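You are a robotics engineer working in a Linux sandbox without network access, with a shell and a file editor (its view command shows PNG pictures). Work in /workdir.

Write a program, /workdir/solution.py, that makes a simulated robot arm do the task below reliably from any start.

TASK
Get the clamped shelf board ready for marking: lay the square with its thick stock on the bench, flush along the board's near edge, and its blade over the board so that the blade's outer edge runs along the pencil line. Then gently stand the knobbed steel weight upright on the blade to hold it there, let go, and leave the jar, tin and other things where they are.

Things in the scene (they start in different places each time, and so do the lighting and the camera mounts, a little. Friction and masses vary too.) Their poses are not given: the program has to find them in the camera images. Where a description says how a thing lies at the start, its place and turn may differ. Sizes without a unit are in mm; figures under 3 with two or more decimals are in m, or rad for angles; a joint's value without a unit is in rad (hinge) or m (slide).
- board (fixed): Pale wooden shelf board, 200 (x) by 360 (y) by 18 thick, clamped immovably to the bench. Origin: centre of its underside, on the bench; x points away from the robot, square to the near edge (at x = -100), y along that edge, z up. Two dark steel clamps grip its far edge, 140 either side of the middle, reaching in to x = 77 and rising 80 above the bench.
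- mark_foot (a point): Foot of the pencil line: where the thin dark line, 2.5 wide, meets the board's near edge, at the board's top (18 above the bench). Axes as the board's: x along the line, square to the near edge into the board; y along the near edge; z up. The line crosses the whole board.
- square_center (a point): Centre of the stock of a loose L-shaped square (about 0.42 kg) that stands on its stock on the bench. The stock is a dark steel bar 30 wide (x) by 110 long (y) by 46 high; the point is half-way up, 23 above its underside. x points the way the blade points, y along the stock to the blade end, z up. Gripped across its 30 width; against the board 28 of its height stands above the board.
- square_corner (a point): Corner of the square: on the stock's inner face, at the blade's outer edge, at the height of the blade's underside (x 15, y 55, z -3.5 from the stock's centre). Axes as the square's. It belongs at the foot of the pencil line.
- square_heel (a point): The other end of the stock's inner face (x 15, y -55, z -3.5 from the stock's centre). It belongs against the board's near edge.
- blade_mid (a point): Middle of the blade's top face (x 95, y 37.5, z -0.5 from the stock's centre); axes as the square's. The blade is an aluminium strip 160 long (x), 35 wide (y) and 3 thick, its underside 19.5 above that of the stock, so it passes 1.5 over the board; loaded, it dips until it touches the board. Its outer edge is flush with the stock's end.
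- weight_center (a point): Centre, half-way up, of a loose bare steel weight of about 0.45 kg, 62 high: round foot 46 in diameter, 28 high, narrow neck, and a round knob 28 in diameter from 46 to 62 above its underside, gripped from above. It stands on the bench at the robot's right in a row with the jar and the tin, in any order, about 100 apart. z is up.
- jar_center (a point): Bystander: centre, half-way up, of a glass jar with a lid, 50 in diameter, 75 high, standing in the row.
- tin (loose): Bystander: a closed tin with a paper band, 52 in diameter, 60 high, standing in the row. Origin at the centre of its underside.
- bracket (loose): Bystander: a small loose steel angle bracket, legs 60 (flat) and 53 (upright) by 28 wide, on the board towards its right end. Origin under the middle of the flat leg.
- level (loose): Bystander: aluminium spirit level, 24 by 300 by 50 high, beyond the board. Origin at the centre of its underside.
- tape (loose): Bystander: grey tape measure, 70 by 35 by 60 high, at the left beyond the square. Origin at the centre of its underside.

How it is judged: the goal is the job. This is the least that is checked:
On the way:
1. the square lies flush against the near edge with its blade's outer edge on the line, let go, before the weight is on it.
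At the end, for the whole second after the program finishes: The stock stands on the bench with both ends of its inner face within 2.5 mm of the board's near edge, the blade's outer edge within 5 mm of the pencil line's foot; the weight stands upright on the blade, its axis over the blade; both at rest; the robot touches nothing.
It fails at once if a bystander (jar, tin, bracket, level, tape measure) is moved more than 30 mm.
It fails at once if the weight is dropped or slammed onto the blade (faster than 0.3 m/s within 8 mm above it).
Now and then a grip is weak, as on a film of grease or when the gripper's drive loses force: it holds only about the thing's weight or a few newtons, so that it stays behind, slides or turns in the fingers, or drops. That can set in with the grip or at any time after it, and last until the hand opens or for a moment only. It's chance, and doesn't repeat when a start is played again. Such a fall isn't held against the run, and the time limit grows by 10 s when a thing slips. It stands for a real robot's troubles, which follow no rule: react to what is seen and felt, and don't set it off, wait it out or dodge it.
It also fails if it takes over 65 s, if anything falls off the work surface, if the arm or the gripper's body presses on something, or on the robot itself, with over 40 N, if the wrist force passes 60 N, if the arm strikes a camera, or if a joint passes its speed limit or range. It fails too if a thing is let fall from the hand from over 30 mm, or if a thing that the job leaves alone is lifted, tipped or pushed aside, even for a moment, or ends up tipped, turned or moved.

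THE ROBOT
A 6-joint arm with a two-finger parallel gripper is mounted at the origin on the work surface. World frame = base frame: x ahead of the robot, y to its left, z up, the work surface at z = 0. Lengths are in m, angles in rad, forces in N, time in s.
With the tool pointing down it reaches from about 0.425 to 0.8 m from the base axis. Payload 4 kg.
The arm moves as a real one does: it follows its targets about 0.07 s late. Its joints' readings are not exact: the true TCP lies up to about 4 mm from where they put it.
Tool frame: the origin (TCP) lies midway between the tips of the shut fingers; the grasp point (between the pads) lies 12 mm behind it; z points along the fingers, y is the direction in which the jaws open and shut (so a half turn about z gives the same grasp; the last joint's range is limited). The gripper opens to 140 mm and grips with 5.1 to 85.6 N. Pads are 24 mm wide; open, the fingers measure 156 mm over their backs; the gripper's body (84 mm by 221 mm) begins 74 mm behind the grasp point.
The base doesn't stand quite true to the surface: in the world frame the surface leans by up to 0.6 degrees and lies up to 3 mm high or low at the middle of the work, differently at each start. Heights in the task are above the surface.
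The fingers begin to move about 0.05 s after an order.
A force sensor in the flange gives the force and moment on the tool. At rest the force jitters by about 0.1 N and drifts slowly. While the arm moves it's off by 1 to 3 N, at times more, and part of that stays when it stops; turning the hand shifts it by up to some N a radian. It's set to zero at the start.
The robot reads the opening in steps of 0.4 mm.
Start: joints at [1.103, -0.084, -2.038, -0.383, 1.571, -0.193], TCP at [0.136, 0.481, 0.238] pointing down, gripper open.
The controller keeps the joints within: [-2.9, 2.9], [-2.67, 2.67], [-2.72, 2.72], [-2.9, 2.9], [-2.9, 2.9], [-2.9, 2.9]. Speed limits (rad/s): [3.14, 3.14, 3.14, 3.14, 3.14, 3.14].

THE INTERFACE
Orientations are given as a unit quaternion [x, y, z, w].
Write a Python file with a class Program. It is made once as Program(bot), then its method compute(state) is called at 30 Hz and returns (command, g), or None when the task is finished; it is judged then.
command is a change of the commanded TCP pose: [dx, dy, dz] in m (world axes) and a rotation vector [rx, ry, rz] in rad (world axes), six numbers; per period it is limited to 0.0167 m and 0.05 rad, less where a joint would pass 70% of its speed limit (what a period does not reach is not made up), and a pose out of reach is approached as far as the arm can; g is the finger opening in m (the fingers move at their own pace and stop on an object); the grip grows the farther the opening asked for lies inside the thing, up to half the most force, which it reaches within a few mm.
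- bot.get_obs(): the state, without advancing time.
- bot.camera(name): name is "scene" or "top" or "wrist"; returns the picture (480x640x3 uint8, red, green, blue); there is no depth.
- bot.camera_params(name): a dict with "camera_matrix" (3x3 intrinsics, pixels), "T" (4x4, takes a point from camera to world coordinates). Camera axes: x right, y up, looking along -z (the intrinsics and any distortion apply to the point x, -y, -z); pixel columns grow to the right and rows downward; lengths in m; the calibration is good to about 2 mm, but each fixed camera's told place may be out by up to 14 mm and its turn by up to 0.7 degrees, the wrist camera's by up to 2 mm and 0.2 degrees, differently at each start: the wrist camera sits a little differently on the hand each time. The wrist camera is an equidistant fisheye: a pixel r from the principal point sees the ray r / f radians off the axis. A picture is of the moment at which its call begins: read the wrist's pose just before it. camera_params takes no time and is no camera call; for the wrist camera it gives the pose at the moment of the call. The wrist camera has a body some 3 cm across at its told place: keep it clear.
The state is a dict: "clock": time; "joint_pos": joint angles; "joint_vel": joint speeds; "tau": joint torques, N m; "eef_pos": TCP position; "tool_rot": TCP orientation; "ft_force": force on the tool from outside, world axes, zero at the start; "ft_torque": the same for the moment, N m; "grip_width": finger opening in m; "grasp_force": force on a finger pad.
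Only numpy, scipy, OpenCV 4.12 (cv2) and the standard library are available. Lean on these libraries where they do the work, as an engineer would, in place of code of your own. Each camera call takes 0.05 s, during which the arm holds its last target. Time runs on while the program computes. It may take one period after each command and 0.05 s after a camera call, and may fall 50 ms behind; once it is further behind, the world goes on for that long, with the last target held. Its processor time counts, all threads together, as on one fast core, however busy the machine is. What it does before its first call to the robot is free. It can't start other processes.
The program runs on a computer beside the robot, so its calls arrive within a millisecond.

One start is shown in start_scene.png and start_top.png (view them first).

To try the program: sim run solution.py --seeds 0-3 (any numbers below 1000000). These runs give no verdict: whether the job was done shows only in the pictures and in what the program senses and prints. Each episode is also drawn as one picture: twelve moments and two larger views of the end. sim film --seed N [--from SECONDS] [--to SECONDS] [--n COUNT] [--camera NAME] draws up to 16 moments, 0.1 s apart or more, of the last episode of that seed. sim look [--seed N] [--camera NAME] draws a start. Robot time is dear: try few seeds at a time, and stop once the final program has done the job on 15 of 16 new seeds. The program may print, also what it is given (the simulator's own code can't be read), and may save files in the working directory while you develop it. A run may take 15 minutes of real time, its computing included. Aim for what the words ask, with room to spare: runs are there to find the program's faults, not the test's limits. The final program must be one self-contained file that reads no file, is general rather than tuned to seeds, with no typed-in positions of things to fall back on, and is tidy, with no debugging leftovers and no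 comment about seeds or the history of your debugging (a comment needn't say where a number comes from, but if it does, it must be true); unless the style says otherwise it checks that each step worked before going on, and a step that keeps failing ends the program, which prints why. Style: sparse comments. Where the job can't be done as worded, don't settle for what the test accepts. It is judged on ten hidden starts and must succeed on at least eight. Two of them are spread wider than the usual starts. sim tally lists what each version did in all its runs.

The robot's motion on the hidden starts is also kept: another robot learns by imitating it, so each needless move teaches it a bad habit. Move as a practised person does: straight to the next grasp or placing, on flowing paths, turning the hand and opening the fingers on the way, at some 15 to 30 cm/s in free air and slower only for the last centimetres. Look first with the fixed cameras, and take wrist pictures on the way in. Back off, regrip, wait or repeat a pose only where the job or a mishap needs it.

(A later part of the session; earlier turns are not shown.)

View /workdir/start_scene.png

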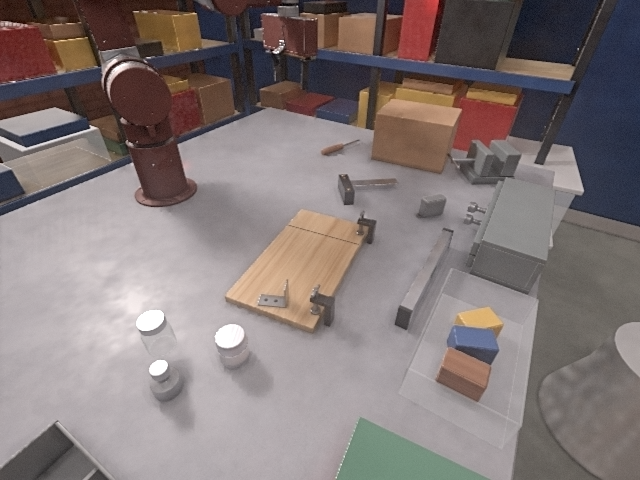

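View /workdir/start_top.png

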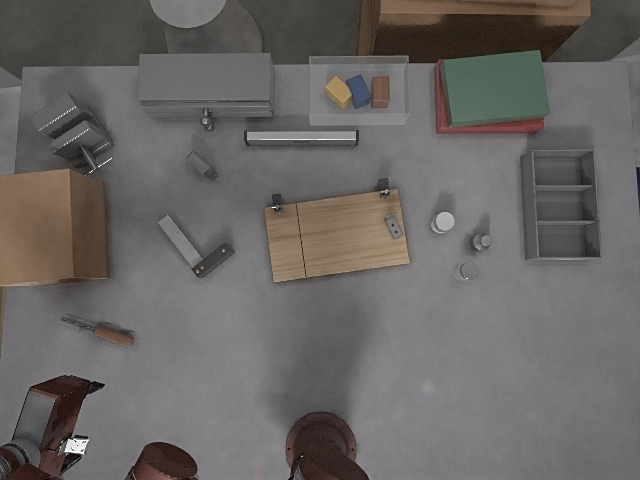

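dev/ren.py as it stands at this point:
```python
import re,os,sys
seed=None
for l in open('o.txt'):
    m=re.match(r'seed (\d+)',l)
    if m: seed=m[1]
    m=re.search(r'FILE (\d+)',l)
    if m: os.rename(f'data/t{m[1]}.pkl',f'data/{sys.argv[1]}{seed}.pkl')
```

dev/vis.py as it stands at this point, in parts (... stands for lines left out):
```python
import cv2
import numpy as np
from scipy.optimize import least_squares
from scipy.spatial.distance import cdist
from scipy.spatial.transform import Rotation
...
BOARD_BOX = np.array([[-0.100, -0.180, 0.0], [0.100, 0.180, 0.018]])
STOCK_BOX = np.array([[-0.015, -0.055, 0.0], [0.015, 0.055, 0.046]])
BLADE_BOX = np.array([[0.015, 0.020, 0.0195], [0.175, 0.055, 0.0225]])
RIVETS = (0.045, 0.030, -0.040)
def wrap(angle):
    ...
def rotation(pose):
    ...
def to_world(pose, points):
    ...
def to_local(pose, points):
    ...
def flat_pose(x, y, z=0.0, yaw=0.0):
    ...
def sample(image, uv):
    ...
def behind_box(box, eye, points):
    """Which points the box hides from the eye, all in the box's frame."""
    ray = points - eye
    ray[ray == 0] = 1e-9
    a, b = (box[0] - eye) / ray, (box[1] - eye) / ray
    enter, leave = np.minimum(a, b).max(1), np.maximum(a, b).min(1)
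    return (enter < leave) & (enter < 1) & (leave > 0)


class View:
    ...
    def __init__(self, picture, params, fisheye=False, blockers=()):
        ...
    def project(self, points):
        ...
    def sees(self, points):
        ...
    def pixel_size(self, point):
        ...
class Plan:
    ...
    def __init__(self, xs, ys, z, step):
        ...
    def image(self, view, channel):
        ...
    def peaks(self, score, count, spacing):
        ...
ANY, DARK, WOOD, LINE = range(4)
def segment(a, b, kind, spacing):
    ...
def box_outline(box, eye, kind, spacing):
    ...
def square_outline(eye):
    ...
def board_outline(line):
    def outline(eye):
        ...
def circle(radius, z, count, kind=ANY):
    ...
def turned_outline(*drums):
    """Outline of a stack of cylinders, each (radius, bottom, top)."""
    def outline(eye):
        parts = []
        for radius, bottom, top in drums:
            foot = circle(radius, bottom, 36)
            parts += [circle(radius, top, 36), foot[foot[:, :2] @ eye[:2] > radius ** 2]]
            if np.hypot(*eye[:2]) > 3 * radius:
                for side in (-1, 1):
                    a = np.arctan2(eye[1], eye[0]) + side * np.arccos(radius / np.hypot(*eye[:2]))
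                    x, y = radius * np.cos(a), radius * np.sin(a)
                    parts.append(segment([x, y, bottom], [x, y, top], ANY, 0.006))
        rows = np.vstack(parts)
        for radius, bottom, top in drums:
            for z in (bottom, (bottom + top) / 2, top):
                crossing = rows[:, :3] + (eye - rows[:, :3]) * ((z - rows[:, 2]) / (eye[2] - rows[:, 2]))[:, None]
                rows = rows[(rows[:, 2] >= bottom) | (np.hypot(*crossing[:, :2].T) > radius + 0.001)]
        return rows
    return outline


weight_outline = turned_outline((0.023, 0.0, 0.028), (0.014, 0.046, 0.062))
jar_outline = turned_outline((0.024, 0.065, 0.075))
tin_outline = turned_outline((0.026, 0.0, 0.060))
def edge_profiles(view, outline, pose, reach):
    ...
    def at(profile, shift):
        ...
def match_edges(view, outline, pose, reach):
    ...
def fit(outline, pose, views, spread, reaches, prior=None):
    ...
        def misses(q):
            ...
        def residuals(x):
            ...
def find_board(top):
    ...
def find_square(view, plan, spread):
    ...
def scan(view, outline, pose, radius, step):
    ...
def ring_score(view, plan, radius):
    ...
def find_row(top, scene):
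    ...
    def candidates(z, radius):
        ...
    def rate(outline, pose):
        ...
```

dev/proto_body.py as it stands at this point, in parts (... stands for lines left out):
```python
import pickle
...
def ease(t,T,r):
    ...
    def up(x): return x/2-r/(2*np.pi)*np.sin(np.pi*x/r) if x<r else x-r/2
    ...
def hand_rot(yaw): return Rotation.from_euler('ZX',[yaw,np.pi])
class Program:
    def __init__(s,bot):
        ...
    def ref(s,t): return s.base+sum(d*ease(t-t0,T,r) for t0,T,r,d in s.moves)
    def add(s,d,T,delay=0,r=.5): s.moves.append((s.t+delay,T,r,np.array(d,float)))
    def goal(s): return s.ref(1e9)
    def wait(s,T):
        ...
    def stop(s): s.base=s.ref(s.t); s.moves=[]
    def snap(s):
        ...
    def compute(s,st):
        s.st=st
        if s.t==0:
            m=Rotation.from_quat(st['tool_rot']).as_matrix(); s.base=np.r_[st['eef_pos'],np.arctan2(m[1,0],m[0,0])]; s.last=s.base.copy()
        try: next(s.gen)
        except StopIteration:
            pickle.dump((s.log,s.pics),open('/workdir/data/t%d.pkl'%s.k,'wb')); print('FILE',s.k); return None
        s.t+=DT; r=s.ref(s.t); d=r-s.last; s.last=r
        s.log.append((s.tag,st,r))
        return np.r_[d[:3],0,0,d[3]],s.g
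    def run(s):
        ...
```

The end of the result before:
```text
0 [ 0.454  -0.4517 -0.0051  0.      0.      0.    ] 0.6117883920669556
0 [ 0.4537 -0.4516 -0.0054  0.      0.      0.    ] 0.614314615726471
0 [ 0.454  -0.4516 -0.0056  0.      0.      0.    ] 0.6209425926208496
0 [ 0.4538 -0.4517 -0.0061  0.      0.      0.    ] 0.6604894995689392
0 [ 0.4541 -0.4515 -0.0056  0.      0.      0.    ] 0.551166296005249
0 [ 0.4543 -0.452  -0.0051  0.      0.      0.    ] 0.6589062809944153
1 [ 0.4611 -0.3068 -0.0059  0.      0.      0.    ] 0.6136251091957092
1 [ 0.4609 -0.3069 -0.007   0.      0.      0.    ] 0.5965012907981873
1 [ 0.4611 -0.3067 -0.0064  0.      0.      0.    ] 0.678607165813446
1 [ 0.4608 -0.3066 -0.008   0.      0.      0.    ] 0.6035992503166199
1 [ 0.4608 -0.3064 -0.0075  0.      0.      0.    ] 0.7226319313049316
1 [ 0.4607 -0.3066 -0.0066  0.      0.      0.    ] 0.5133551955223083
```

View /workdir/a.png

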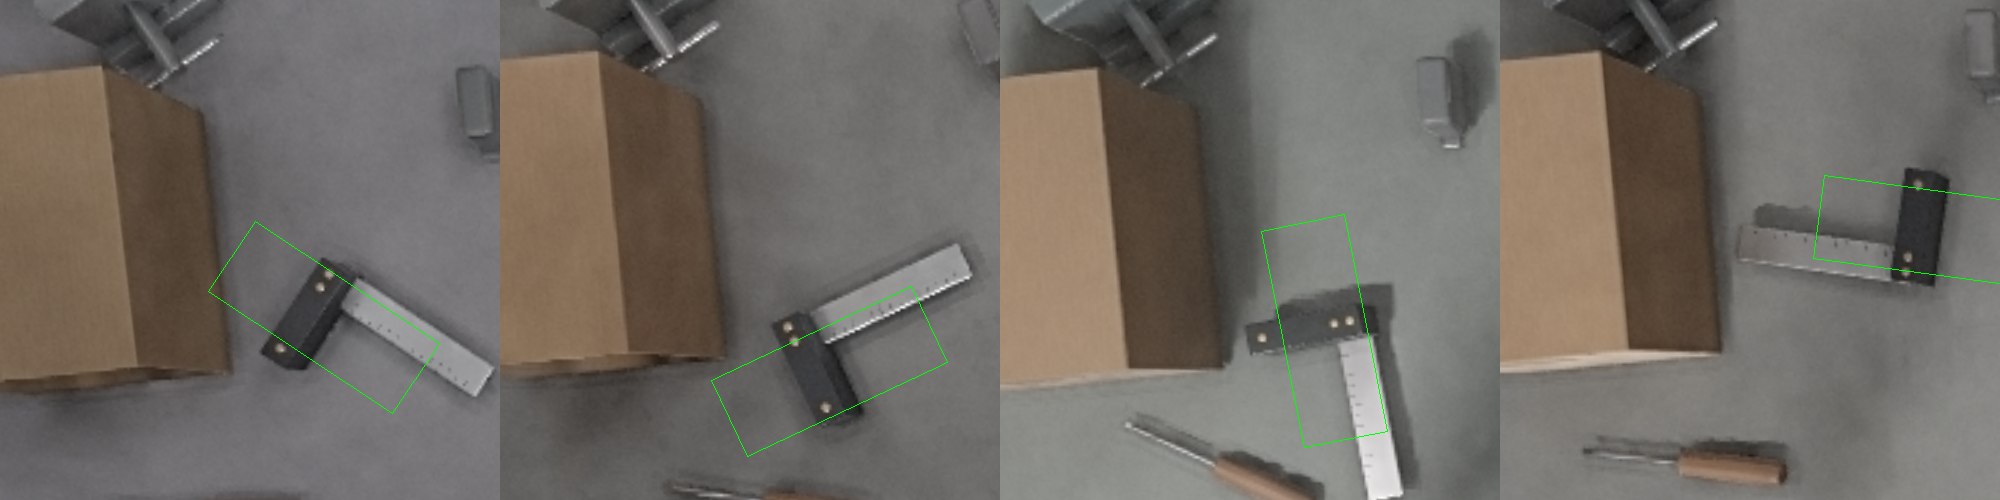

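```bash
cd /workdir; cat > solution.py <<'E'
"""Seat the try square against the board on the pencil line, then stand the weight on its blade.

A pose is [x, y, z, yaw, pitch, roll]. Things have their origin on their underside. The hand's
pose is that of the TCP with z up the fingers, so a hand pointing down has no pitch or roll.
"""
from itertools import product

import cv2
import numpy as np
from scipy.optimize import least_squares
from scipy.spatial import ConvexHull
from scipy.spatial.distance import cdist
from scipy.spatial.transform import Rotation

cv2.setNumThreads(1)

PERIOD = 1 / 30
START_TCP = (0.136, 0.481, 0.238)
TOOL_FLIP = Rotation.from_euler("X", np.pi)
SHOULDER_OFFSET = 0.095
WRIST_RANGE = 2.75
SPEED, TURN_RATE, RAMP = 0.27, 1.35, 0.5
UP = np.array([0.0, 0.0, 1.0, 0.0, 0.0, 0.0])

BOARD = np.array([[-0.100, -0.180, 0.0], [0.100, 0.180, 0.018]])
STOCK = np.array([[-0.015, -0.055, 0.0], [0.015, 0.055, 0.046]])
BLADE = np.array([[0.015, 0.020, 0.0195], [0.175, 0.055, 0.0225]])
BLADE_MIDDLE = np.array([0.095, 0.0375, 0.0225])
RIVETS = (0.045, 0.030, -0.040)
HAND_BODY = np.array([[-0.042, -0.111, 0.086], [0.042, 0.111, 0.180]])
HAND_CAMERA = np.array([[0.060, -0.020, 0.160], [0.100, 0.020, 0.200]])

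STOCK_GRIP = np.array([0.0, 0.003, 0.027])
KNOB_GRIP = np.array([0.0, 0.0, 0.041])
STOCK_WIDTH, KNOB_WIDTH, OPENING = 0.030, 0.028, 0.054
HOVER = 0.115
STAND_OFF = 0.006
ATTEMPTS = 4


class Mishap(Exception):
    """A step went wrong and may be tried again."""


class GiveUp(Exception):
    """The job cannot be finished."""


# ---------------------------------------------------------------- geometry

def wrap(angle):
    return (angle + np.pi) % (2 * np.pi) - np.pi


def flat_pose(x, y, z=0.0, yaw=0.0):
    return np.array([x, y, z, yaw, 0.0, 0.0])


def turn_of(pose):
    return Rotation.from_euler("ZYX", pose[..., 3:])


def to_world(pose, points):
    return np.asarray(points) @ turn_of(pose).as_matrix().T + pose[:3]


def to_local(pose, points):
    return (np.asarray(points) - pose[:3]) @ turn_of(pose).as_matrix()


def compose(a, b):
    return np.r_[to_world(a, b[:3]), (turn_of(a) * turn_of(b)).as_euler("ZYX")]


def inverse(pose):
    return np.r_[to_local(pose, np.zeros(3)), turn_of(pose).inv().as_euler("ZYX")]


def relative(a, b):
    return compose(inverse(a), b)


def near_yaw(pose, yaw):
    return np.r_[pose[:3], yaw + wrap(pose[3] - yaw), pose[4:]]


def padded(box, margin):
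    return box + [[-margin], [margin]]


def box_points(box, counts=(2, 2, 2)):
    return np.array(list(product(*(np.linspace(*box[:, i], n) for i, n in enumerate(counts)))))


def wrist_allows(pose):
    base = np.arctan2(pose[1], pose[0]) - np.arcsin(SHOULDER_OFFSET / np.hypot(*pose[:2]))
    return abs(base - pose[3]) < WRIST_RANGE


def prism(points, top):
    """An obstacle: the planes of the upright convex prism around some points."""
    sides = ConvexHull(np.asarray(points)[:, :2]).equations
    return np.vstack([np.insert(sides, 2, 0.0, axis=1), [0, 0, 1, -top]])


def clearance(obstacles, poses, points):
    """Least distance to the obstacles of the points carried by each pose."""
    poses = np.atleast_2d(poses)
    world = points @ turn_of(poses).as_matrix().transpose(0, 2, 1) + poses[:, None, :3]
    gaps = [(world @ o[:, :3].T + o[:, 3]).max(2).min(1) for o in obstacles]
    return np.min([np.ones(len(poses)), *gaps], axis=0)


def finger_boxes(width):
    pad = np.array([[-0.013, width / 2, -0.001], [0.013, width / 2 + 0.012, 0.035]])
    root = np.array([[-0.013, width / 2, 0.035], [0.013, width / 2 + 0.026, 0.086]])
    return [np.sort(box * [1, side, 1], axis=0) for box in (pad, root) for side in (1, -1)]


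def behind_box(box, eye, points):
    """Which points the box hides from the eye, all in the box's frame."""
    ray = points - eye
    ray[ray == 0] = 1e-9
    a, b = (box[0] - eye) / ray, (box[1] - eye) / ray
    enter, leave = np.minimum(a, b).max(1), np.maximum(a, b).min(1)
    return (enter < leave) & (enter < 1) & (leave > 0)


# ---------------------------------------------------------------- pictures

def sample(image, uv):
    uv = uv.astype(np.float32)
    return cv2.remap(image, uv[..., 0], uv[..., 1], cv2.INTER_LINEAR, borderMode=cv2.BORDER_REPLICATE)


class View:
    """A calibrated picture, as brightness and warmth (red minus blue). Blockers hide parts of it."""

    def __init__(self, picture, params, fisheye=False, blockers=()):
        rgb = cv2.GaussianBlur(picture.astype(np.float32), (0, 0), 0.7)
        rgb /= np.median(rgb[:360:8, ::8, 1]) + 5
        self.grey = cv2.cvtColor(rgb, cv2.COLOR_RGB2GRAY)
        self.warmth = rgb[..., 0] - rgb[..., 2]
        self.gradient = cv2.merge([cv2.Sobel(self.grey, -1, *d, scale=0.125) for d in ((1, 0), (0, 1))])
        self.K, T = np.array(params["camera_matrix"]), np.array(params["T"])
        self.axes, self.eye = T[:3, :3] * [1, -1, -1], T[:3, 3]
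        self.fisheye = fisheye
        self.blockers = list(blockers)

    def project(self, points):
        p = (points - self.eye) @ self.axes
        if self.fisheye:
            r = np.hypot(p[..., 0], p[..., 1]) + 1e-12
            scale = np.arctan2(r, p[..., 2]) / r
        else:
            scale = 1 / p[..., 2]
        return p[..., :2] * (scale * self.K[0, 0])[..., None] + self.K[:2, 2]

    def sees(self, points):
        uv = self.project(points)
        seen = np.all((uv > 6) & (uv < [634, 474]), axis=1)
        for pose, boxes in self.blockers:
            eye, local = to_local(pose, self.eye), to_local(pose, points)
            for box in boxes:
                seen &= ~behind_box(box, eye, local)
        return seen

    def hide_square(self, pose):
        self.blockers.append((pose, [padded(STOCK, 0.002), padded(BLADE, 0.002)]))

    def pixel_size(self, pose):
        return np.linalg.norm(pose[:3] - self.eye) / self.K[0, 0]

    def trace(self, outline, pose):
        """The visible rows of an outline, with their pixels and their normals in the picture."""
        rows = outline(to_local(pose, self.eye))
        rows = rows[self.sees(to_world(pose, rows[:, :3]))]
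        uv = self.project(to_world(pose, rows[:, :3]))
        along = self.project(to_world(pose, rows[:, :3] + 1e-4 * rows[:, 3:6])) - uv
        return rows, uv, along[:, ::-1] * [-1, 1] / np.linalg.norm(along, axis=1)[:, None]


class Plan:
    """A level grid (rows along x, columns along y) onto which pictures are rectified."""

    def __init__(self, xs, ys, z, step):
        self.step = step
        x, y = np.meshgrid(np.arange(*xs, step), np.arange(*ys, step), indexing="ij")
        self.points = np.dstack([x, y, np.full_like(x, z)])

    @classmethod
    def around(cls, centre, radius, z, step):
        return cls((centre[0] - radius, centre[0] + radius), (centre[1] - radius, centre[1] + radius), z, step)

    def images(self, view):
        uv = view.project(self.points)
        return sample(view.grey, uv), sample(view.warmth, uv)

    def peaks(self, score, count, spacing):
        size = int(spacing / self.step) * 2 + 1
        rows, cols = np.nonzero(score == cv2.dilate(score, np.ones((size, size), np.uint8)))
        order = np.argsort(-score[rows, cols])[:count]
        return self.points[rows[order], cols[order]], score[rows[order], cols[order]]


# ---------------------------------------------------------------- outlines
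# An outline maps an eye point to rows of: point (3), tangent (3), kind of edge.
# Seen from the eye, the thing lies to the left of the tangent.

ANY, DARK, WARM, LINE = range(4)


def segment(a, b, kind, spacing):
    a, b = np.asarray(a, float), np.asarray(b, float)
    length = np.linalg.norm(b - a)
    n = max(int(length / spacing), 2)
    points = a + np.outer((np.arange(n) + 0.5) / n, b - a)
    return np.c_[points, np.tile((b - a) / length, (n, 1)), np.full(n, kind)]


def circle(radius, z, count=36, kind=ANY, y=0.0):
    a = np.arange(count) * 2 * np.pi / count
    c, s, zero = np.cos(a), np.sin(a), np.zeros(count)
    return np.c_[radius * c, radius * s + y, zero + z, -s, c, zero, zero + kind]


def box_outline(box, eye, kind, spacing):
    facing = np.array([eye < box[0], eye > box[1]])
    parts = []
    for i, sj, sk in product(range(3), (0, 1), (0, 1)):
        j, k = (i + 1) % 3, (i + 2) % 3
        if box[1, i] - box[0, i] > 0.02 and facing[sj, j] != facing[sk, k]:
            ends = box.copy()
            ends[:, j], ends[:, k] = box[sj, j], box[sk, k]
            if np.linalg.det([ends[1] - ends[0], box.mean(0) - ends[0], eye - ends[0]]) < 0:
                ends = ends[::-1]
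            parts.append(segment(*ends, kind, spacing))
    return np.vstack(parts)


def square_outline(eye):
    stock, blade = box_outline(STOCK, eye, DARK, 0.004), box_outline(BLADE, eye, ANY, 0.005)
    return np.vstack([stock[~behind_box(padded(BLADE, 0.001), eye, stock[:, :3])],
                      blade[~behind_box(padded(STOCK, 0.002), eye, blade[:, :3])],
                      *(circle(0.004, 0.046, 12, WARM, y) for y in RIVETS)])


def board_outline(line=None):
    pencil = [] if line is None else [segment([-0.097, line, 0.018], [0.097, line, 0.018], LINE, 0.004)]
    return lambda eye: np.vstack([box_outline(BOARD, eye, WARM, 0.006), *pencil])


def turned_outline(*drums):
    """Outline of a stack of cylinders, each (radius, bottom, top)."""
    def outline(eye):
        parts = []
        for radius, bottom, top in drums:
            foot = circle(radius, bottom)
            parts += [circle(radius, top), foot[foot[:, :2] @ eye[:2] > radius ** 2]]
            if np.hypot(*eye[:2]) > 3 * radius:
                for side in (-1, 1):
                    a = np.arctan2(eye[1], eye[0]) + side * np.arccos(radius / np.hypot(*eye[:2]))
                    x, y = radius * np.cos(a), radius * np.sin(a)
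                    parts.append(segment([x, y, bottom], [x, y, top], ANY, 0.006))
        rows = np.vstack(parts)
        for radius, bottom, top in drums:
            for z in (bottom, (bottom + top) / 2, top):
                p = rows[:, :3]
                crossing = p + (eye - p) * (z - p[:, 2:]) / (eye[2] - p[:, 2:])
                rows = rows[(p[:, 2] >= bottom) | (np.hypot(*crossing[:, :2].T) > radius + 0.001)]
        return rows
    return outline


# The weight's rims show a little inside its nominal radii.
weight_outline = turned_outline((0.0224, 0.0, 0.028), (0.0134, 0.046, 0.062))
jar_outline = turned_outline((0.024, 0.065, 0.075))
tin_outline = turned_outline((0.0255, 0.0, 0.060))


# ---------------------------------------------------------------- finding and fitting

def match_edges(view, outline, pose, reach):
    """For each visible outline point, the best edge within reach across it and the trust in it."""
    rows, uv, normal = view.trace(outline, pose)
    if len(rows) < 12:
        return None
    pixels = int(max(reach / view.pixel_size(pose), 2.5) + 1)
    half = int(np.clip(round(0.0025 / view.pixel_size(pose)), 2, 7))
    grid = uv[:, None] + np.arange(-pixels - half, pixels + half + 1)[:, None] * normal[:, None]
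    along = (normal[:, ::-1] * [1, -1])[:, None]
    grey, warmth = (sum(sample(c, grid + k * along) for k in (-1, 0, 1)) / 3 for c in (view.grey, view.warmth))

    def at(profile, *shifts):
        return np.mean([profile[:, half + s:profile.shape[1] - half + s] for s in shifts], axis=0)

    step = at(grey, 1) - at(grey, -1)
    ridge = np.minimum(at(grey, half, half - 1), at(grey, -half, 1 - half)) - at(grey, -1, 0, 1)
    strength = np.choose(rows[:, 6:].astype(int), [abs(step), step, at(warmth, -1) - at(warmth, 1), ridge])
    offsets = np.arange(-pixels, pixels + 1)
    best = np.argmax((strength * np.exp(-0.7 * (offsets / pixels) ** 2))[:, 1:-1], axis=1) + 1
    a, b, c = (strength[np.arange(len(best)), best + k] for k in (-1, 0, 1))
    shift = offsets[best] + np.clip(0.5 * (a - c) / np.minimum(a - 2 * b + c, -1e-6), -0.5, 0.5)
    trust = np.clip((b - 0.015) / 0.05, 0, 1) * (b >= np.maximum(a, c))
    return rows[:, :3], uv + shift[:, None] * normal, normal, trust


def fit(view, outline, guess, spread, reaches):
    """Fit a pose to the edges. Spread is the guess's uncertainty; a zero holds that coordinate.
    Returns the pose and the share of the visible outline that lies on an edge."""
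    spread = np.array(spread, float)
    basis = np.diag(spread)[spread > 0]
    x = np.zeros(len(basis))
    for reach in reaches:
        match = match_edges(view, outline, guess + x @ basis, reach)
        if match is None:
            return guess, 0.0
        points, uv, normal, trust = match
        slack = max(0.25 * reach / view.pixel_size(guess), 0.7)

        def misses(x):
            return ((view.project(to_world(guess + x @ basis, points)) - uv) * normal).sum(1)

        def residuals(x):
            e = misses(x) / slack
            return np.r_[np.sqrt(60 / len(e)) * trust * np.sign(e) * np.sqrt(np.log1p(e * e)), x]

        x = least_squares(residuals, x, method="lm", xtol=1e-2, ftol=1e-3, max_nfev=60).x
    tolerance = max(0.001 / view.pixel_size(guess), 1.0)
    return guess + x @ basis, float(np.mean(trust * (abs(misses(x)) < tolerance)))


def scan(view, outline, pose, radius, step):
    """Slide an outline over the bench around a pose; returns the best pose and its score."""
    rows, _, normal = view.trace(outline, pose)
    if len(rows) < 20:
        return pose, 0.0
    shifts = Plan.around((0, 0), radius, 0.0, step).points.reshape(-1, 3)
    g = sample(view.gradient, view.project(to_world(pose, rows[:, :3]) + shifts[:, None]))
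    across, energy = (g * normal).sum(2) ** 2, (g * g).sum(2)
    score = np.mean((2 * across - energy) / (energy + 0.015 ** 2), axis=1)
    return pose + np.r_[shifts[score.argmax()], 0, 0, 0], float(score.max())


def find_rings(view, plan, radius, count):
    """Centres of the best outlined level circles of this radius in the plan."""
    grey = plan.images(view)[0]
    gx, gy = cv2.Sobel(grey, -1, 0, 1, scale=0.125), cv2.Sobel(grey, -1, 1, 0, scale=0.125)
    energy = gx * gx + gy * gy + (8 * plan.step) ** 2
    n = int(radius / plan.step) + 3
    x, y = np.mgrid[-n:n + 1, -n:n + 1] * plan.step
    ring, twice = np.exp(-0.5 * ((np.hypot(x, y) - radius) / plan.step) ** 2), 2 * np.arctan2(y, x)
    score = cv2.filter2D((gx * gx - gy * gy) / energy, -1, ring * np.cos(twice)) \
        + cv2.filter2D(2 * gx * gy / energy, -1, ring * np.sin(twice))
    return plan.peaks(score, count, 0.025)[0]


def warm_patches(top, z):
    """Contours, as x and y on the bench, of the large wooden or cardboard things."""
    plan = Plan((0.25, 0.9), (-0.55, 0.75), z, 0.003)
    grey, warmth = plan.images(top)
    mask = cv2.morphologyEx(np.uint8(warmth > 0.22 * grey), cv2.MORPH_CLOSE, np.ones((5, 5), np.uint8))
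    contours = cv2.findContours(mask, cv2.RETR_EXTERNAL, cv2.CHAIN_APPROX_SIMPLE)[0]
    return [np.float32(plan.points[c[:, 0, 1], c[:, 0, 0], :2]) for c in contours
            if cv2.contourArea(c) * plan.step ** 2 > 0.01]


def find_board(top):
    """The board's pose and the pencil line's place along it."""
    for patch in warm_patches(top, BOARD[1, 2]):
        corners = cv2.boxPoints(cv2.minAreaRect(patch)).astype(float)
        short, long = sorted(np.diff(corners[:3], axis=0), key=np.linalg.norm)
        if abs(np.linalg.norm(short) - 0.2) + abs(np.linalg.norm(long) - 0.36) > 0.06:
            continue
        guess = flat_pose(*corners.mean(0), 0.0, np.arctan(short[1] / short[0]))
        pose, quality = fit(top, board_outline(), guess, [0.02, 0.02, 0.02, 0.1, 0, 0], [0.012, 0.005])
        face = Plan((-0.09, 0.06), (-0.17, 0.17), BOARD[1, 2], 0.0005).points[::5]
        shade = sample(top.grey, top.project(to_world(pose, face))).mean(0)
        ridge = np.convolve(np.minimum(shade[:-24], shade[24:]) - shade[12:-12], np.hanning(9) / 4, "same")
        if quality > 0.4 and ridge.max() > 0.04:
            return pose, face[0, 12 + ridge.argmax(), 1]
    raise GiveUp("the board and its pencil line are not to be seen")


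def find_bracket(top, board):
    """Points, in the board's frame, of whatever is not wood on the board's right part."""
    face = Plan((-0.094, 0.072), (-0.175, -0.04), BOARD[1, 2], 0.002).points
    uv = top.project(to_world(board, face))
    bare = np.uint8(sample(top.warmth, uv) < 0.2 * sample(top.grey, uv))
    return face[cv2.morphologyEx(bare, cv2.MORPH_OPEN, np.ones((5, 5), np.uint8)) > 0]


def find_square(view, plan, spread):
    """Find the square by the three brass rivets on its stock; returns its pose or None."""
    grey, warmth = plan.images(view)
    fine, coarse = 0.002 / plan.step, 0.006 / plan.step
    brass = warmth + 0.3 * grey
    spots = (cv2.GaussianBlur(brass, (0, 0), fine) - cv2.GaussianBlur(brass, (0, 0), coarse)) \
        / (cv2.GaussianBlur(grey, (0, 0), coarse) + 0.2)
    points, strength = plan.peaks(spots, 120, 0.006)
    span = RIVETS[0] - RIVETS[2]
    first, last = np.nonzero(abs(cdist(points, points) - span) < 0.014)
    misses = cdist(points[first] + (points[last] - points[first]) * (RIVETS[0] - RIVETS[1]) / span, points)
    score = np.min([strength[first], strength[last], strength[misses.argmin(1)]], 0) * (misses.min(1) < 0.0035)
    best, best_quality = None, 0.45
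    for i in np.argsort(-score)[:4]:
        a, b = points[first[i]], points[last[i]]
        centre = a + (b - a) * RIVETS[0] / span
        if view.fisheye:
            centre = view.eye + (centre - view.eye) * span / np.linalg.norm(b - a)
        guess = flat_pose(*centre[:2], centre[2] - STOCK[1, 2], np.arctan2(b[0] - a[0], a[1] - b[1]))
        reaches = [0.012, 0.006, 0.003, 0.002] if any(spread[4:]) else [0.005, 0.002]
        pose, quality = fit(view, square_outline, guess, spread, reaches)
        if quality > best_quality:
            best, best_quality = pose, quality
        if quality > 0.6:
            break
    return best


def find_row(top, scene):
    """Poses of the weight and of its two neighbours, judged in both fixed cameras."""
    def ranked(outlines, z, radius):
        found = []
        for centre, outline in product(find_rings(top, Plan((0.25, 0.8), (-0.6, -0.1), z, 0.002), radius, 8), outlines):
            pose, above = scan(top, outline, flat_pose(*centre[:2]), 0.006, 0.0015)
            found.append((above + scan(scene, outline, pose, 0.024, 0.002)[1], pose))
        return sorted(found, key=lambda f: -f[0])

    weights = ranked([weight_outline], 0.062, 0.0134)
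    lids = ranked([jar_outline, tin_outline], 0.067, 0.0245)

    def apart(a, b):
        return np.linalg.norm(a[:2] - b[:2]) > 0.04

    weights = [w for score, w in weights if all(score > s or apart(w, lid) for s, lid in lids)]
    if not weights:
        raise GiveUp("the weight is not to be seen")
    row = weights[:1]
    for _, lid in lids:
        if len(row) < 3 and all(apart(lid, other) for other in row):
            row.append(lid)
    return row[0], row[1:]


# ---------------------------------------------------------------- motion

class Move:
    """A smooth change of the hand's pose. Moves overlap in time and add up to one flowing path."""

    def __init__(self, delta, start, duration, ramp=RAMP, bends=(0, 0)):
        self.delta, self.start, self.end = np.array(delta, float), start, start + duration
        self.ramp = min(ramp / duration, 0.5)
        aside = np.array([-self.delta[1], self.delta[0], 0, 0, 0, 0]) / (np.hypot(*self.delta[:2]) + 1e-9)
        self.bends = np.outer(bends, aside)

    def at(self, t):
        u = np.clip((np.asarray(t) - self.start) / (self.end - self.start), 0, 1)[..., None]
        x, r = np.minimum(u, 1 - u), self.ramp
        s = np.where(x < r, x / 2 - r / (2 * np.pi) * np.sin(np.pi * x / r), x - r / 2) / (1 - r)
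        s = np.where(u < 0.5, s, 1 - s)
        return s * self.delta + 3 * s * (1 - s) * ((1 - s) * self.bends[0] + s * self.bends[1])


def travel_time(delta, length=None):
    length = np.linalg.norm(delta[:3]) if length is None else length
    return max(length / SPEED, np.linalg.norm(delta[3:]) / TURN_RATE, 0.25) + RAMP


def level(delta):
    return delta * (1 - UP)


class Path:
    """The commanded hand pose over the path's own time, which stands still during pictures."""

    def __init__(self, pose):
        self.base, self.moves, self.t = pose, [], 0.0

    def at(self, t, extra=()):
        return self.base + sum(m.at(t) for m in [*self.moves, *extra])

    @property
    def goal(self):
        return self.base + sum(m.delta for m in self.moves)

    @property
    def end(self):
        return max([self.t] + [m.end for m in self.moves])

    def add(self, delta, duration, delay=0.0, ramp=RAMP):
        self.moves.append(Move(delta, self.t + delay, duration, ramp))
        return self.moves[-1]

    def halt(self):
        self.base, self.moves = self.at(self.t), []

    def brake(self, duration=0.25):
        velocity = (self.at(self.t) - self.at(self.t - PERIOD)) / PERIOD
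        self.halt()
        self.base = self.base - velocity * duration / 2
        self.add(velocity * duration, 2 * duration, -duration)

    def advance(self):
        """One period on, or less if the step would pass the limits; returns the command."""
        before, dt = self.at(self.t), PERIOD
        while True:
            after = self.at(self.t + dt)
            shift, turn = after[:3] - before[:3], (turn_of(after) * turn_of(before).inv()).as_rotvec()
            if np.linalg.norm(shift) < 0.015 and np.linalg.norm(turn) < 0.049:
                break
            dt *= 0.9
        self.t += dt
        self.base = self.base + sum(m.delta for m in self.moves if m.end < self.t - 2 * PERIOD)
        self.moves = [m for m in self.moves if m.end >= self.t - 2 * PERIOD]
        return np.r_[shift, turn]


def hand_pose(state):
    return np.r_[state["eef_pos"], (Rotation.from_quat(state["tool_rot"]) * TOOL_FLIP).as_euler("ZYX")]


# ---------------------------------------------------------------- the job

class Program:
    def __init__(self, bot):
        self.bot = bot
        self.state = self.path = None
        self.opening = OPENING
        self.held_width = None
        self.steps = self.job()

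    def compute(self, state):
        self.state = state
        if self.path is None:
            self.path = Path(flat_pose(*START_TCP, hand_pose(state)[3]))
        try:
            next(self.steps)
        except StopIteration:
            return None
        return self.path.advance(), self.opening

    def job(self):
        try:
            self.survey()
            for _ in range(2):
                yield from self.repeat(self.seat_square, self.recover_square)
                yield from self.repeat(self.load_blade, self.recover_weight)
                if self.square_is_seated(slack=0.0006):
                    yield from self.until(self.path.end)
                    print("Done: the square is on the line with the weight on its blade.")
                    return
                print("The square has shifted: taking the weight off to seat it again.")
                yield from self.repeat(self.unload_blade, self.recover_weight)
            raise GiveUp("the square does not stay in place")
        except GiveUp as reason:
            print(f"Stopped: {reason}.")
            self.held_width = None
            self.path.brake()
            while self.path.t < self.path.end:
                yield

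    def repeat(self, step, recover):
        failure = None
        for _ in range(ATTEMPTS):
            try:
                if failure:
                    yield from self.let_go_and_rise()
                    yield from recover()
                return (yield from step())
            except Mishap as mishap:
                failure = str(mishap)
                print(f"{self.state['clock']:.1f} s: {failure}.")
        raise GiveUp(f"{ATTEMPTS} tries failed, the last because {failure}")

    # ------------------------------------------------------------ basic actions

    def tick(self, force_limit=25.0):
        yield
        if self.held_width and self.state["grip_width"] < self.held_width - 0.005:
            self.held_width = None
            raise Mishap("the load slipped out of the fingers")
        if np.linalg.norm(self.state["ft_force"]) > force_limit:
            self.yield_to_contact()
            raise Mishap("the hand met something unexpected")

    def until(self, t, force_limit=25.0):
        while self.path.t < t:
            yield from self.tick(force_limit)

    def yield_to_contact(self, direction=None):
        """Stop, and take back the part of the command that the arm has not followed."""
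        self.path.halt()
        lag = self.state["eef_pos"] - self.path.goal[:3]
        if direction is not None:
            lag = direction * (lag @ direction)
        self.path.add(np.r_[lag, 0, 0, 0], PERIOD)

    def feel(self, direction, threshold, rest):
        """Follow the path until the force against the direction rises; returns whether it did."""
        before = 0.0
        while self.path.t < self.path.end:
            yield from self.tick(force_limit=40.0)
            push = (rest - self.state["ft_force"]) @ direction
            if push > threshold and push + before > 1.6 * threshold:
                self.yield_to_contact(direction)
                return True
            before = push
        return False

    def touch_down(self, drop, duration):
        """Lower by the expected drop, creeping over its last millimetres, until the load is borne."""
        forces = []
        fast = self.path.add(-(drop - 0.006) * UP, duration)
        self.path.add(-0.013 * UP, 1.0, duration - 0.3, ramp=0.1)
        while self.path.t < fast.start + 0.15:
            yield from self.tick()
            forces.append(self.state["ft_force"])
        return (yield from self.feel(-UP[:3], 4.0, np.mean(forces, axis=0)))

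    def descend_and_grip(self, width):
        if (yield from self.feel(-UP[:3], 9.0, self.state["ft_force"])):
            raise Mishap("the fingers came down on something")
        self.opening = width - 0.010
        for _ in range(18):
            yield from self.tick(force_limit=40.0)
            if self.state["grasp_force"] > 30:
                break
        if abs(self.state["grip_width"] - width) > 0.004 or self.state["grasp_force"] < 15:
            raise Mishap("the grip did not take")
        self.held_width = width

    def release(self):
        self.held_width, self.opening = None, OPENING
        for _ in range(20):
            yield from self.tick(force_limit=50.0)
            if self.state["grip_width"] > OPENING - 0.012:
                return
        raise GiveUp("the fingers do not open")

    def rise(self):
        return self.path.add((self.board[2] + HOVER - self.path.goal[2]) * UP, 0.8)

    def let_go_and_rise(self):
        self.path.brake()
        yield from self.until(self.path.end, force_limit=55.0)
        if self.held_width and self.state["ft_force"][2] < -2:
            try:
                drop = self.path.goal[2] - self.board[2] - STOCK_GRIP[2]
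                yield from self.touch_down(drop, 0.6 + drop / 0.04)
            except Mishap as mishap:
                print(f"While setting the load down, {mishap}.")
        yield from self.release()
        yield from self.until(self.rise().end - 0.15, force_limit=55.0)

    def go_above(self, pose):
        """Start towards hovering over a hand pose; returns when the hand will be there."""
        delta = level(pose - self.path.goal)
        wait = max([0.0] + [m.end - 0.5 - self.path.t for m in self.path.moves if m.delta[2] > 0])
        duration = travel_time(delta)
        self.path.add(delta, duration, wait)
        self.path.add((self.board[2] + HOVER - self.path.goal[2]) * UP, duration, wait)
        return self.path.t + wait + duration

    def steer(self, pose, duration):
        self.path.add(level(near_yaw(pose, self.path.goal[3]) - self.path.goal), duration)

    def fixed_view(self, name):
        return View(self.bot.camera(name), self.bot.camera_params(name))

    def wrist_view(self):
        """A wrist picture and the hand's pose at its moment."""
        state, params = self.bot.get_obs(), self.bot.camera_params("wrist")
        hand = hand_pose(state)
        housing = np.array([[-0.3, -0.3, 0.07], [0.010, 0.3, 0.09]])
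        blockers = [(hand, [housing, *finger_boxes(state["grip_width"])])]
        return View(self.bot.camera("wrist"), params, True, blockers), hand

    # ------------------------------------------------------------ the scene

    def survey(self):
        """Find everything in the fixed cameras. All but the square is kept relative to the board."""
        top, scene = self.fixed_view("top"), self.fixed_view("scene")
        board, self.line = find_board(top)
        aside, quality = fit(scene, board_outline(self.line), board, [0.02, 0.02, 0.02, 0.03, 0, 0], [0.03, 0.012, 0.005])
        if quality > 0.3:
            scene.eye = scene.eye + board[:3] - aside[:3]
        for view in (top, scene):
            view.eye = view.eye - [0, 0, board[2]]
        self.board = self.board_from_top = level(board)
        self.top_eye = top.eye
        self.square = self.square_in_top(top)
        if self.square is None:
            raise GiveUp("the square is not to be seen")
        weight, neighbours = find_row(top, scene)
        self.weight = None
        self.weight_home = relative(self.board, weight)

        def on_board(xy):
            return to_local(self.board, np.c_[xy, np.zeros(len(xy))])

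        self.things = [(box_points(np.array([[0.072, y - 0.022, 0], [0.14, y + 0.022, 0]])), 0.082) for y in (-0.14, 0.14)]
        self.things += [(on_board(circle(0.028, 0, 12)[:, :2] + p[:2]), 0.076) for p in neighbours]
        # The cardboard box at the side of the bench is tall enough to meet the hand's body.
        self.things += [(on_board(patch), 0.175) for patch in warm_patches(top, 0.0)
                        if np.linalg.norm(patch.mean(0) - self.board[:2]) > 0.2]
        bracket = find_bracket(top, self.board)
        if len(bracket):
            self.things.append((np.vstack([bracket + d for d in circle(0.006, 0, 6)[:, :3]]), 0.073))

    def square_in_top(self, top):
        return find_square(top, Plan((0.2, 0.8), (-0.3, 0.6), STOCK[1, 2], 0.002), [0.01, 0.01, 0, 0.1, 0, 0])

    def obstacles(self):
        return [prism(to_world(self.board, points), self.board[2] + top) for points, top in self.things]

    def top_again(self):
        """A new top picture, registered to the board as the wrist camera last placed it."""
        top = self.fixed_view("top")
        top.eye = self.top_eye + self.board[:3] - self.board_from_top[:3]
        return top

    def clear_the_view(self):
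        """Swing the arm aside so that the top camera sees what was under it."""
        here = self.path.goal
        bearing = np.arctan2(here[1], here[0])
        swing = -0.7 if bearing > 0.2 else 0.7
        aside = flat_pose(0.48 * np.cos(bearing + swing), 0.48 * np.sin(bearing + swing), 0, here[3] + swing)
        yield from self.until(self.go_above(aside))

    # ------------------------------------------------------------ the square

    def seat(self, gap=0.0):
        return compose(self.board, flat_pose(BOARD[0, 0] - STOCK[1, 0] - gap, self.line - STOCK[1, 1]))

    def square_is_seated(self, slack=0.0):
        corner, heel = to_local(self.board, to_world(self.square, [[0.015, 0.055, 0], [0.015, -0.055, 0]]))
        gap = max(BOARD[0, 0] - corner[0], BOARD[0, 0] - heel[0])
        return gap < 0.0016 + slack and abs(corner[1] - self.line) < 0.003 + 2 * slack \
            and max(abs(corner[2]), abs(heel[2])) < 0.005

    def plan_stock_grip(self):
        """The hand's pose on the stock, in the square's frame, and its yaws at taking and at seating."""
        here, options = self.path.goal, []
        for side, laps in product((1, -1), (-1, 0, 1)):
            take = compose(self.square, flat_pose(*STOCK_GRIP, side * np.pi / 2))
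            take[3] += 2 * np.pi * laps
            leave = flat_pose(*self.seat()[:3], self.board[3] + side * np.pi / 2)
            if wrist_allows(take):
                # With the camera at the blade's end, the blade and the line are seen best.
                cost = travel_time(level(take - here)) + travel_time(level(leave - take)) - 0.3 * side
                options.append((cost, side, take[3], leave[3]))
        _, side, take_yaw, leave_yaw = min(options)
        hull = np.vstack([box_points(HAND_BODY, (4, 9, 3)), box_points(HAND_CAMERA)])
        leans = sorted(product((0, 0.15, -0.15, 0.3, -0.3, 0.45, -0.45), (0, 0.07, -0.07, 0.14, -0.14)),
                       key=lambda lean: abs(lean[0]) + 7 * abs(lean[1]))
        grips = [np.r_[STOCK_GRIP + [0, 0, 0.006 * abs(p)], side * np.pi / 2, p, r] for p, r in leans]
        room = clearance(self.obstacles(), [compose(self.square, g) for g in grips], hull)
        return grips[np.argmax(np.minimum(room, 0.008))], take_yaw, leave_yaw

    def take_square(self):
        """Grip the stock; returns the square's pose in the hand and the hand's yaw at seating."""
        grip, take_yaw, leave_yaw = self.plan_stock_grip()
        lying_flat = not any(self.square[4:])
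        spread = [0.01, 0.01, 0.004, 0.1, 0, 0] if lying_flat else [0.01, 0.01, 0.01, 0.1, 0.1, 0.1]
        arrival = self.go_above(near_yaw(compose(self.square, grip), take_yaw))
        yield from self.until(arrival - 0.12)
        view, _ = self.wrist_view()
        seen = find_square(view, Plan.around(self.square, 0.085, self.square[2] + STOCK[1, 2], 0.001), spread)
        if seen is None:
            raise Mishap("the square is not under the hand")
        if self.board is self.board_from_top:
            self.board = self.board + np.r_[(seen - self.square)[:3], 0, 0, 0]
        self.square = seen
        target = compose(seen, grip)
        self.steer(target, 0.5)
        descent = self.path.add((target[2] - self.path.goal[2]) * UP, 1.0)
        yield from self.until(descent.start + 0.45)
        yield from self.descend_and_grip(STOCK_WIDTH)
        in_hand = relative(hand_pose(self.state), self.square)
        # The jaws have centred the stock and turned its sides parallel to them.
        return np.r_[in_hand[0], 0.0, in_hand[2], -grip[3], 0.0, in_hand[5]], leave_yaw

    def plan_square_carry(self, in_hand, goal):
        """Lift, swing and travel, as low and as early as keeps square and hand clear."""
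        here, now, obstacles = self.path.goal, self.path.t, self.obstacles()
        load = np.vstack([box_points(STOCK, (2, 4, 1)), box_points(BLADE, (8, 2, 1))])
        points = np.vstack([to_world(in_hand, load), box_points(HAND_BODY, (3, 7, 1))])
        shift, turn = (goal - here) * [1, 1, 0, 0, 0, 0], (goal - here) * [0, 0, 0, 1, 1, 1]
        options = []
        for turn_delay, height in product((0.0, 0.4, 0.8), (0.055, 0.08)):
            if abs(turn[3]) + np.linalg.norm(shift) / 0.2 < 0.5:
                height -= 0.025
            duration = max(travel_time(shift), travel_time(turn) + turn_delay)
            start = now + 0.35
            moves = [Move((goal[2] + height - here[2]) * UP, now, 0.4 + 5 * height), Move(shift, start, duration),
                     Move(turn, start + turn_delay, max(travel_time(turn), duration - turn_delay - 0.3))]
            room = clearance(obstacles, self.path.at(np.linspace(now, start + duration, 40), moves), points)
            options.append((room.min() if room.min() < min(0.012, room[0] - 0.001) else 1.0, moves))
            if options[-1][0] == 1.0:
                break
        return max(options, key=lambda option: option[0])[1]

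    def look_while_carrying(self, in_hand, reaches):
        """Fit the held square and the board in one wrist picture; returns the pose in the hand."""
        view, hand = self.wrist_view()
        expected = compose(hand, in_hand)
        held, quality = fit(view, square_outline, expected, [0.003, 0.003, 0, 0.01, 0, 0], [0.003, 0.0015])
        if quality < 0.55:
            slipped, better = fit(view, square_outline, expected, [0.01, 0.01, 0.01, 0.01, 0.01, 0.2],
                                  [0.012, 0.008, 0.004, 0.002])
            if better > quality + 0.1:
                held, quality = slipped, better
        if quality < 0.3:
            held = expected
        view.hide_square(held)
        board, quality = fit(view, board_outline(self.line), self.board, [0.01, 0.01, 0.002, 0.015, 0, 0], reaches)
        if quality > 0.35:
            self.board = board
        return relative(hand, held), quality > 0.35

    def seat_square(self):
        in_hand, yaw = yield from self.take_square()

        def goal():
            return near_yaw(compose(self.seat(STAND_OFF), inverse(in_hand)), yaw)

        moves = self.plan_square_carry(in_hand, goal())
        self.path.moves += moves
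        arrival, sighted = max(m.end for m in moves), False
        try:
            for lead, reaches in ((0.7, [0.02, 0.008, 0.003]), (0.25, [0.006, 0.002])):
                yield from self.until(arrival - lead)
                in_hand, seen = self.look_while_carrying(in_hand, reaches if sighted else [0.02, 0.008, 0.003])
                sighted |= seen
                self.steer(goal(), 0.45)
            if not sighted:
                raise Mishap("the board is not under the hand")
            if not (yield from self.touch_down(self.path.goal[2] - goal()[2], 0.95)):
                print("No firm touch on the bench; going on by sight.")
            inward = to_world(self.board, [1.0, 0, 0]) - self.board[:3]
            self.path.add(np.r_[inward, 0, 0, 0] * (STAND_OFF + 0.005), 0.85, ramp=0.15)
            yield from self.feel(inward, 7.0, self.state["ft_force"] * UP[:3])
        finally:
            self.square = compose(hand_pose(self.state), in_hand)
        yield from self.release()
        rise = self.rise()
        yield from self.until(rise.start + 0.4)
        self.inspect_square(self.wrist_view()[0])
        if not self.square_is_seated():
            raise Mishap("the square is not flush on the line")

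    def inspect_square(self, view):
        """Fit the square and the board in the same picture, so that calibration errors cancel."""
        guess = flat_pose(*self.square[:2], self.board[2], self.square[3])
        square, quality = fit(view, square_outline, guess, [0.005, 0.005, 0.003, 0.03, 0, 0], [0.006, 0.003, 0.0015])
        if quality < 0.45:
            raise Mishap("the square is not where it was put")
        self.square = square
        view.hide_square(square)
        guess = self.board + UP * np.clip(square[2] - self.board[2], -0.004, 0.004)
        board, quality = fit(view, board_outline(self.line), guess, [0.003, 0.003, 0, 0.01, 0, 0], [0.004, 0.002])
        if quality > 0.35:
            self.board = board

    def recover_square(self):
        spread = [0.01, 0.01, 0.01, 0.1, 0.1, 0.1]
        plan = Plan.around(self.square, 0.16, self.board[2] + STOCK[1, 2], 0.0012)
        seen = find_square(self.wrist_view()[0], plan, spread)
        if seen is None:
            seen = self.square_in_top(self.top_again())
        if seen is None:
            yield from self.clear_the_view()
            seen = self.square_in_top(self.top_again())
        if seen is None:
            raise GiveUp("the square is not to be seen standing on its stock")
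        self.square = seen if max(abs(seen[4:])) > 0.04 else flat_pose(*seen[:4])

    # ------------------------------------------------------------ the weight

    def sight_weight(self, view, guess, radius):
        """The upright weight near a guess, or None."""
        pose, score = scan(view, weight_outline, guess, radius, 0.0015)
        pose, quality = fit(view, weight_outline, pose, [0.005, 0.005, 0.003, 0, 0, 0], [0.003, 0.0015])
        return pose if score > 0.25 and quality > 0.3 else None

    def take_weight(self):
        """Grip the knob; returns the weight's place under the hand."""
        if self.weight is None:
            self.weight = flat_pose(*compose(self.board, self.weight_home)[:3])
        yaws = self.path.goal[3] + 0.2 * np.array(sorted(range(-8, 9), key=abs))
        grips = [flat_pose(*(self.weight[:3] + KNOB_GRIP), yaw) for yaw in yaws]
        grips = [g for g in grips if wrist_allows(g) and wrist_allows(flat_pose(*self.square[:3], g[3]))]
        fingers = np.vstack([box_points(box) for box in finger_boxes(OPENING)])
        room = clearance(self.obstacles() + [self.stock_obstacle()], grips, fingers)
        grip = grips[np.argmax(np.minimum(room, 0.015))]
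        arrival = self.go_above(grip)
        yield from self.until(arrival - 0.12)
        seen = self.sight_weight(self.wrist_view()[0], self.weight, 0.024)
        if seen is None:
            raise Mishap("the weight is not under the hand")
        self.weight = seen
        grip[:3] = seen[:3] + KNOB_GRIP
        self.steer(grip, 0.45)
        descent = self.path.add((grip[2] - self.path.goal[2]) * UP, 1.0)
        yield from self.until(descent.start + 0.45)
        yield from self.descend_and_grip(KNOB_WIDTH)
        return to_local(hand_pose(self.state), self.weight[:3]) * [1, 0, 1]

    def stock_obstacle(self):
        return prism(to_world(self.square, box_points(STOCK)), self.square[2] + STOCK[1, 2])

    def plan_weight_carry(self, below, goal):
        """Low and round the other things if the detour is short, else over them."""
        here, now = self.path.goal, self.path.t
        obstacles = self.obstacles() + [self.stock_obstacle()]
        points = np.vstack([circle(0.023, 0, 12)[:, :3] + below, *(box_points(b) for b in finger_boxes(KNOB_WIDTH)[:2])])
        shift = level(goal - here)
        routes = []
        for bends in product(np.linspace(-0.2, 0.2, 11), repeat=2):
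            track = Move(shift, 0, 1, 1e-3, bends).at(np.linspace(0, 1, 16))[:, :2]
            length = np.linalg.norm(np.diff(track, axis=0), axis=1).sum()
            if np.linalg.norm(track + here[:2], axis=1).min() > min(0.41, np.hypot(*here[:2]) - 0.001):
                routes.append((length, length, bends, 0.047, 0.3))
        routes.append((np.linalg.norm(shift) + 0.12, np.linalg.norm(shift), (0, 0), 0.105, 0.6))
        for _, length, bends, height, delay in sorted(routes):
            lift = (self.board[2] + height - below[2] - here[2]) * UP
            moves = [Move(lift, now, 0.4 + 4 * height), Move(shift, now + delay, travel_time(shift, length), RAMP, bends)]
            if height > 0.1:
                break
            room = clearance(obstacles, self.path.at(np.linspace(now, moves[1].end, 40), moves), points)
            if room.min() > min(0.02, room[0] - 0.002, room[-1] - 0.002):
                break
        return moves

    def move_weight(self, place):
        below = yield from self.take_weight()
        here = self.path.goal
        goal = flat_pose(*(place - to_world(flat_pose(0, 0, 0, here[3]), below)), here[3])
        moves = self.plan_weight_carry(below, goal)
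        self.path.moves += moves
        try:
            yield from self.until(moves[1].end - 0.3)
            drop = self.path.goal[2] - goal[2]
            if drop > 0.04:
                yield from self.until(self.path.add((0.025 - drop) * UP, 0.6).end - 0.2)
            if not (yield from self.touch_down(self.path.goal[2] - goal[2], 0.8)):
                print("No firm touch under the weight; going on by sight.")
        finally:
            self.weight = flat_pose(*to_world(hand_pose(self.state), below))
        yield from self.release()

    def load_blade(self):
        if self.weight is None or not self.weight_is_on_blade():
            yield from self.move_weight(to_world(self.square, BLADE_MIDDLE))
            yield from self.until(self.rise().end - 0.1)
        view, _ = self.wrist_view()
        seen = self.sight_weight(view, self.weight, 0.015)
        if seen is None:
            raise Mishap("the weight does not stand where it was put")
        self.weight = seen
        view.blockers.append((seen, [np.array([[-0.024, -0.024, 0.0], [0.024, 0.024, 0.062]])]))
        try:
            self.inspect_square(view)
        except Mishap:
            yield from self.recover_square()
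        if self.square_is_seated(slack=0.0006) and not self.weight_is_on_blade():
            raise Mishap("the weight is not squarely on the blade")

    def weight_is_on_blade(self):
        return all(abs(to_local(self.square, self.weight[:3]) - BLADE_MIDDLE) < [0.05, 0.009, 0.006])

    def unload_blade(self):
        yield from self.move_weight(compose(self.board, self.weight_home)[:3])
        self.rise()

    def search_weight(self, view, radius, step):
        """The upright weight on the bench, the board or the blade around its last place, or None."""
        found = []
        for z in self.board[2] + np.array([0.0, 0.02]):
            for centre in find_rings(view, Plan.around(self.weight, radius, z + 0.062, step), 0.0134, 5):
                found.append(scan(view, weight_outline, flat_pose(*centre[:2], z), 0.005, 0.001))
        pose, score = max(found, key=lambda f: f[1])
        return pose if score > 0.4 else None

    def recover_weight(self):
        seen = self.search_weight(self.wrist_view()[0], 0.13, 0.001)
        if seen is None:
            yield from self.clear_the_view()
            seen = self.search_weight(self.top_again(), 0.25, 0.002)
        if seen is None:
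            raise GiveUp("the weight is not to be seen standing upright")
        self.weight = seen
E
cat > dev/wrap.py <<'E'

import pickle, time
_P=Program; _V=View; _fit=fit; _scan=scan; EV=[]; PICS=[]; CUR=[None]
np.set_printoptions(precision=4,suppress=True,linewidth=200)
class View(_V):
    def __init__(s,picture,params,*a):
        super().__init__(picture,params,*a); s.k=len(PICS); PICS.append((picture,params,a,CUR[0].state['clock']))
def oname(o): return 'sq' if o is square_outline else 'w' if o is weight_outline else 'b'
def fit(view,o,g,sp,r):
    p,q=_fit(view,o,g,sp,r); EV.append(('fit',view.k,oname(o),g,p,q,list(view.blockers))); return p,q
def scan(view,o,g,r,s):
    p,q=_scan(view,o,g,r,s)
    if view.k>1: EV.append(('scan',view.k,oname(o),g,p,q,list(view.blockers)))
    return p,q
class Program(_P):
    def __init__(s,bot):
        super().__init__(bot); s.log=[]; CUR[0]=s
    def square_is_seated(s,slack=0.0):
        c,h=to_local(s.board,to_world(s.square,[[.015,.055,0],[.015,-.055,0]]))
        print('  seated? gaps %.1f %.1f line %.1f z %.1f'%((-.1-c[0])*1e3,(-.1-h[0])*1e3,(c[1]-s.line)*1e3,c[2]*1e3), '' if s.weight is None else 'weight %s'%((to_local(s.square,s.weight[:3])-BLADE_MIDDLE)*1e3).round(1))
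        return super().square_is_seated(slack)
    def inject(s,out): return out
    def compute(s,st):
        t=time.process_time()
        try: out=super().compute(st)
        except Exception:
            import traceback; print(traceback.format_exc()); out=None
        g=s.steps; names=[]
        while g is not None and getattr(g,'gi_frame',None): names.append(g.gi_code.co_name); g=g.gi_yieldfrom
        s.log.append(('/'.join(names[2:-1]),st,s.path.at(s.path.t),s.opening,time.process_time()-t))
        if out is None:
            k=int(PICS[0][0].astype(int).sum())
            pickle.dump((s.log,PICS,EV,getattr(s,'line',0),getattr(s,'things',0)),open('/workdir/data/t%d.pkl'%k,'wb')); print('FILE',k)
            return None
        return s.inject(out)
E
cat > dev/go.sh <<'E'
cd /workdir; cat solution.py dev/wrap.py $2 > dev/run.py; sim run dev/run.py --seeds $1 > o.txt; grep -v -e FILE -e printed -e drawn o.txt | sed 's/(forces.*limit)//'; python3 dev/ren.py r
E
cat > dev/show.py <<'E'
import sys,pickle; sys.path[:0]=['.','dev']
import solution as S, numpy as np, cv2
np.set_printoptions(precision=1,suppress=True,linewidth=200)
k=sys.argv[1]; log,PICS,EV,line,things=pickle.load(open(f'data/r{k}.pkl','rb'))
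O={'sq':S.square_outline,'w':S.weight_outline,'b':S.board_outline(line)}
ims=[]
for i,(pic,par,a,t) in enumerate(PICS):
    v=S.View(pic,par,*a); im=pic[...,::-1].copy()
    for kind,j,o,g,p,q,bl in EV:
        if j!=i: continue
        f=np.array([1e3]*3+[57.3]*3)
        print(i,'%.1f'%t,kind,o,p*f,'d',(p-g)*f,'q %.2f'%q)
        if kind=='fit':
            v.blockers=bl
            for u in v.trace(O[o],p)[1]: cv2.circle(im,tuple(np.round(u*8).astype(int)),6,(0,255,0) if o!='b' else (255,0,0),-1,cv2.LINE_AA,3)
    cv2.putText(im,'%d %.1fs'%(i,t),(5,470),0,.8,(255,255,255),2)
    if i>1: ims.append(im)
while len(ims)%3: ims.append(ims[0]*0)
cv2.imwrite('a.png',np.vstack([np.hstack(ims[i:i+3]) for i in range(0,len(ims),3)]))
E
cat > dev/tl.py <<'E'
import sys,pickle,numpy as np
np.set_printoptions(precision=1,suppress=True,linewidth=200)
log=pickle.load(open(f'data/r{sys.argv[1]}.pkl','rb'))[0]
a,b,n=(float(x) for x in sys.argv[2:5]); last=None
for i,(tag,s,r,g,c) in enumerate(log):
    if a<=s['clock']<=b and (i%n==0 or tag!=last or c>.04):
        v=np.linalg.norm(log[i-1][1]['eef_pos']-s['eef_pos'])/(s['clock']-log[i-1][1]['clock'])
        print('%.2f'%s['clock'],s['eef_pos']*1e3,np.degrees(r[3:]),'v%.0f'%(v*1e3),'F',s['ft_force'],'w%.1f f%.0f'%(s['grip_width']*1e3,s['grasp_force']),'c%.0f'%(c*1e3),tag[-40:])
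    last=tag
E
bash dev/go.sh 0-1
```

```text
seed 0: ran (17.52 s, 0.18 s of it while the program computed)
  peaks : {'wrist_N': 19.26, 'joint_speed': 0.39}
    /workdir/dev/run.py:375: RuntimeWarning: divide by zero encountered in scalar divide
      guess = flat_pose(*corners.mean(0), 0.0, np.arctan(short[1] / short[0]))
      seated? gaps 0.6 -0.2 line -0.2 z 0.0 
      seated? gaps 0.4 0.1 line -0.4 z 0.0 weight [3.4 0.2 0.4]
      seated? gaps 0.4 0.1 line -0.4 z 0.0 weight [3.4 0.2 0.4]
    Done: the square is on the line with the weight on its blade.
seed 1: ran (17.42 s, 0.18 s of it while the program computed)
  peaks : {'wrist_N': 16.57, 'joint_speed': 0.61}
      seated? gaps 0.2 -0.7 line -1.6 z 0.0 
      seated? gaps 0.7 0.5 line 0.4 z 0.0 weight [2.4 0.5 3.1]
      seated? gaps 0.7 0.5 line 0.4 z 0.0 weight [2.4 0.5 3.1]
    Done: the square is on the line with the weight on its blade.
2 run
```

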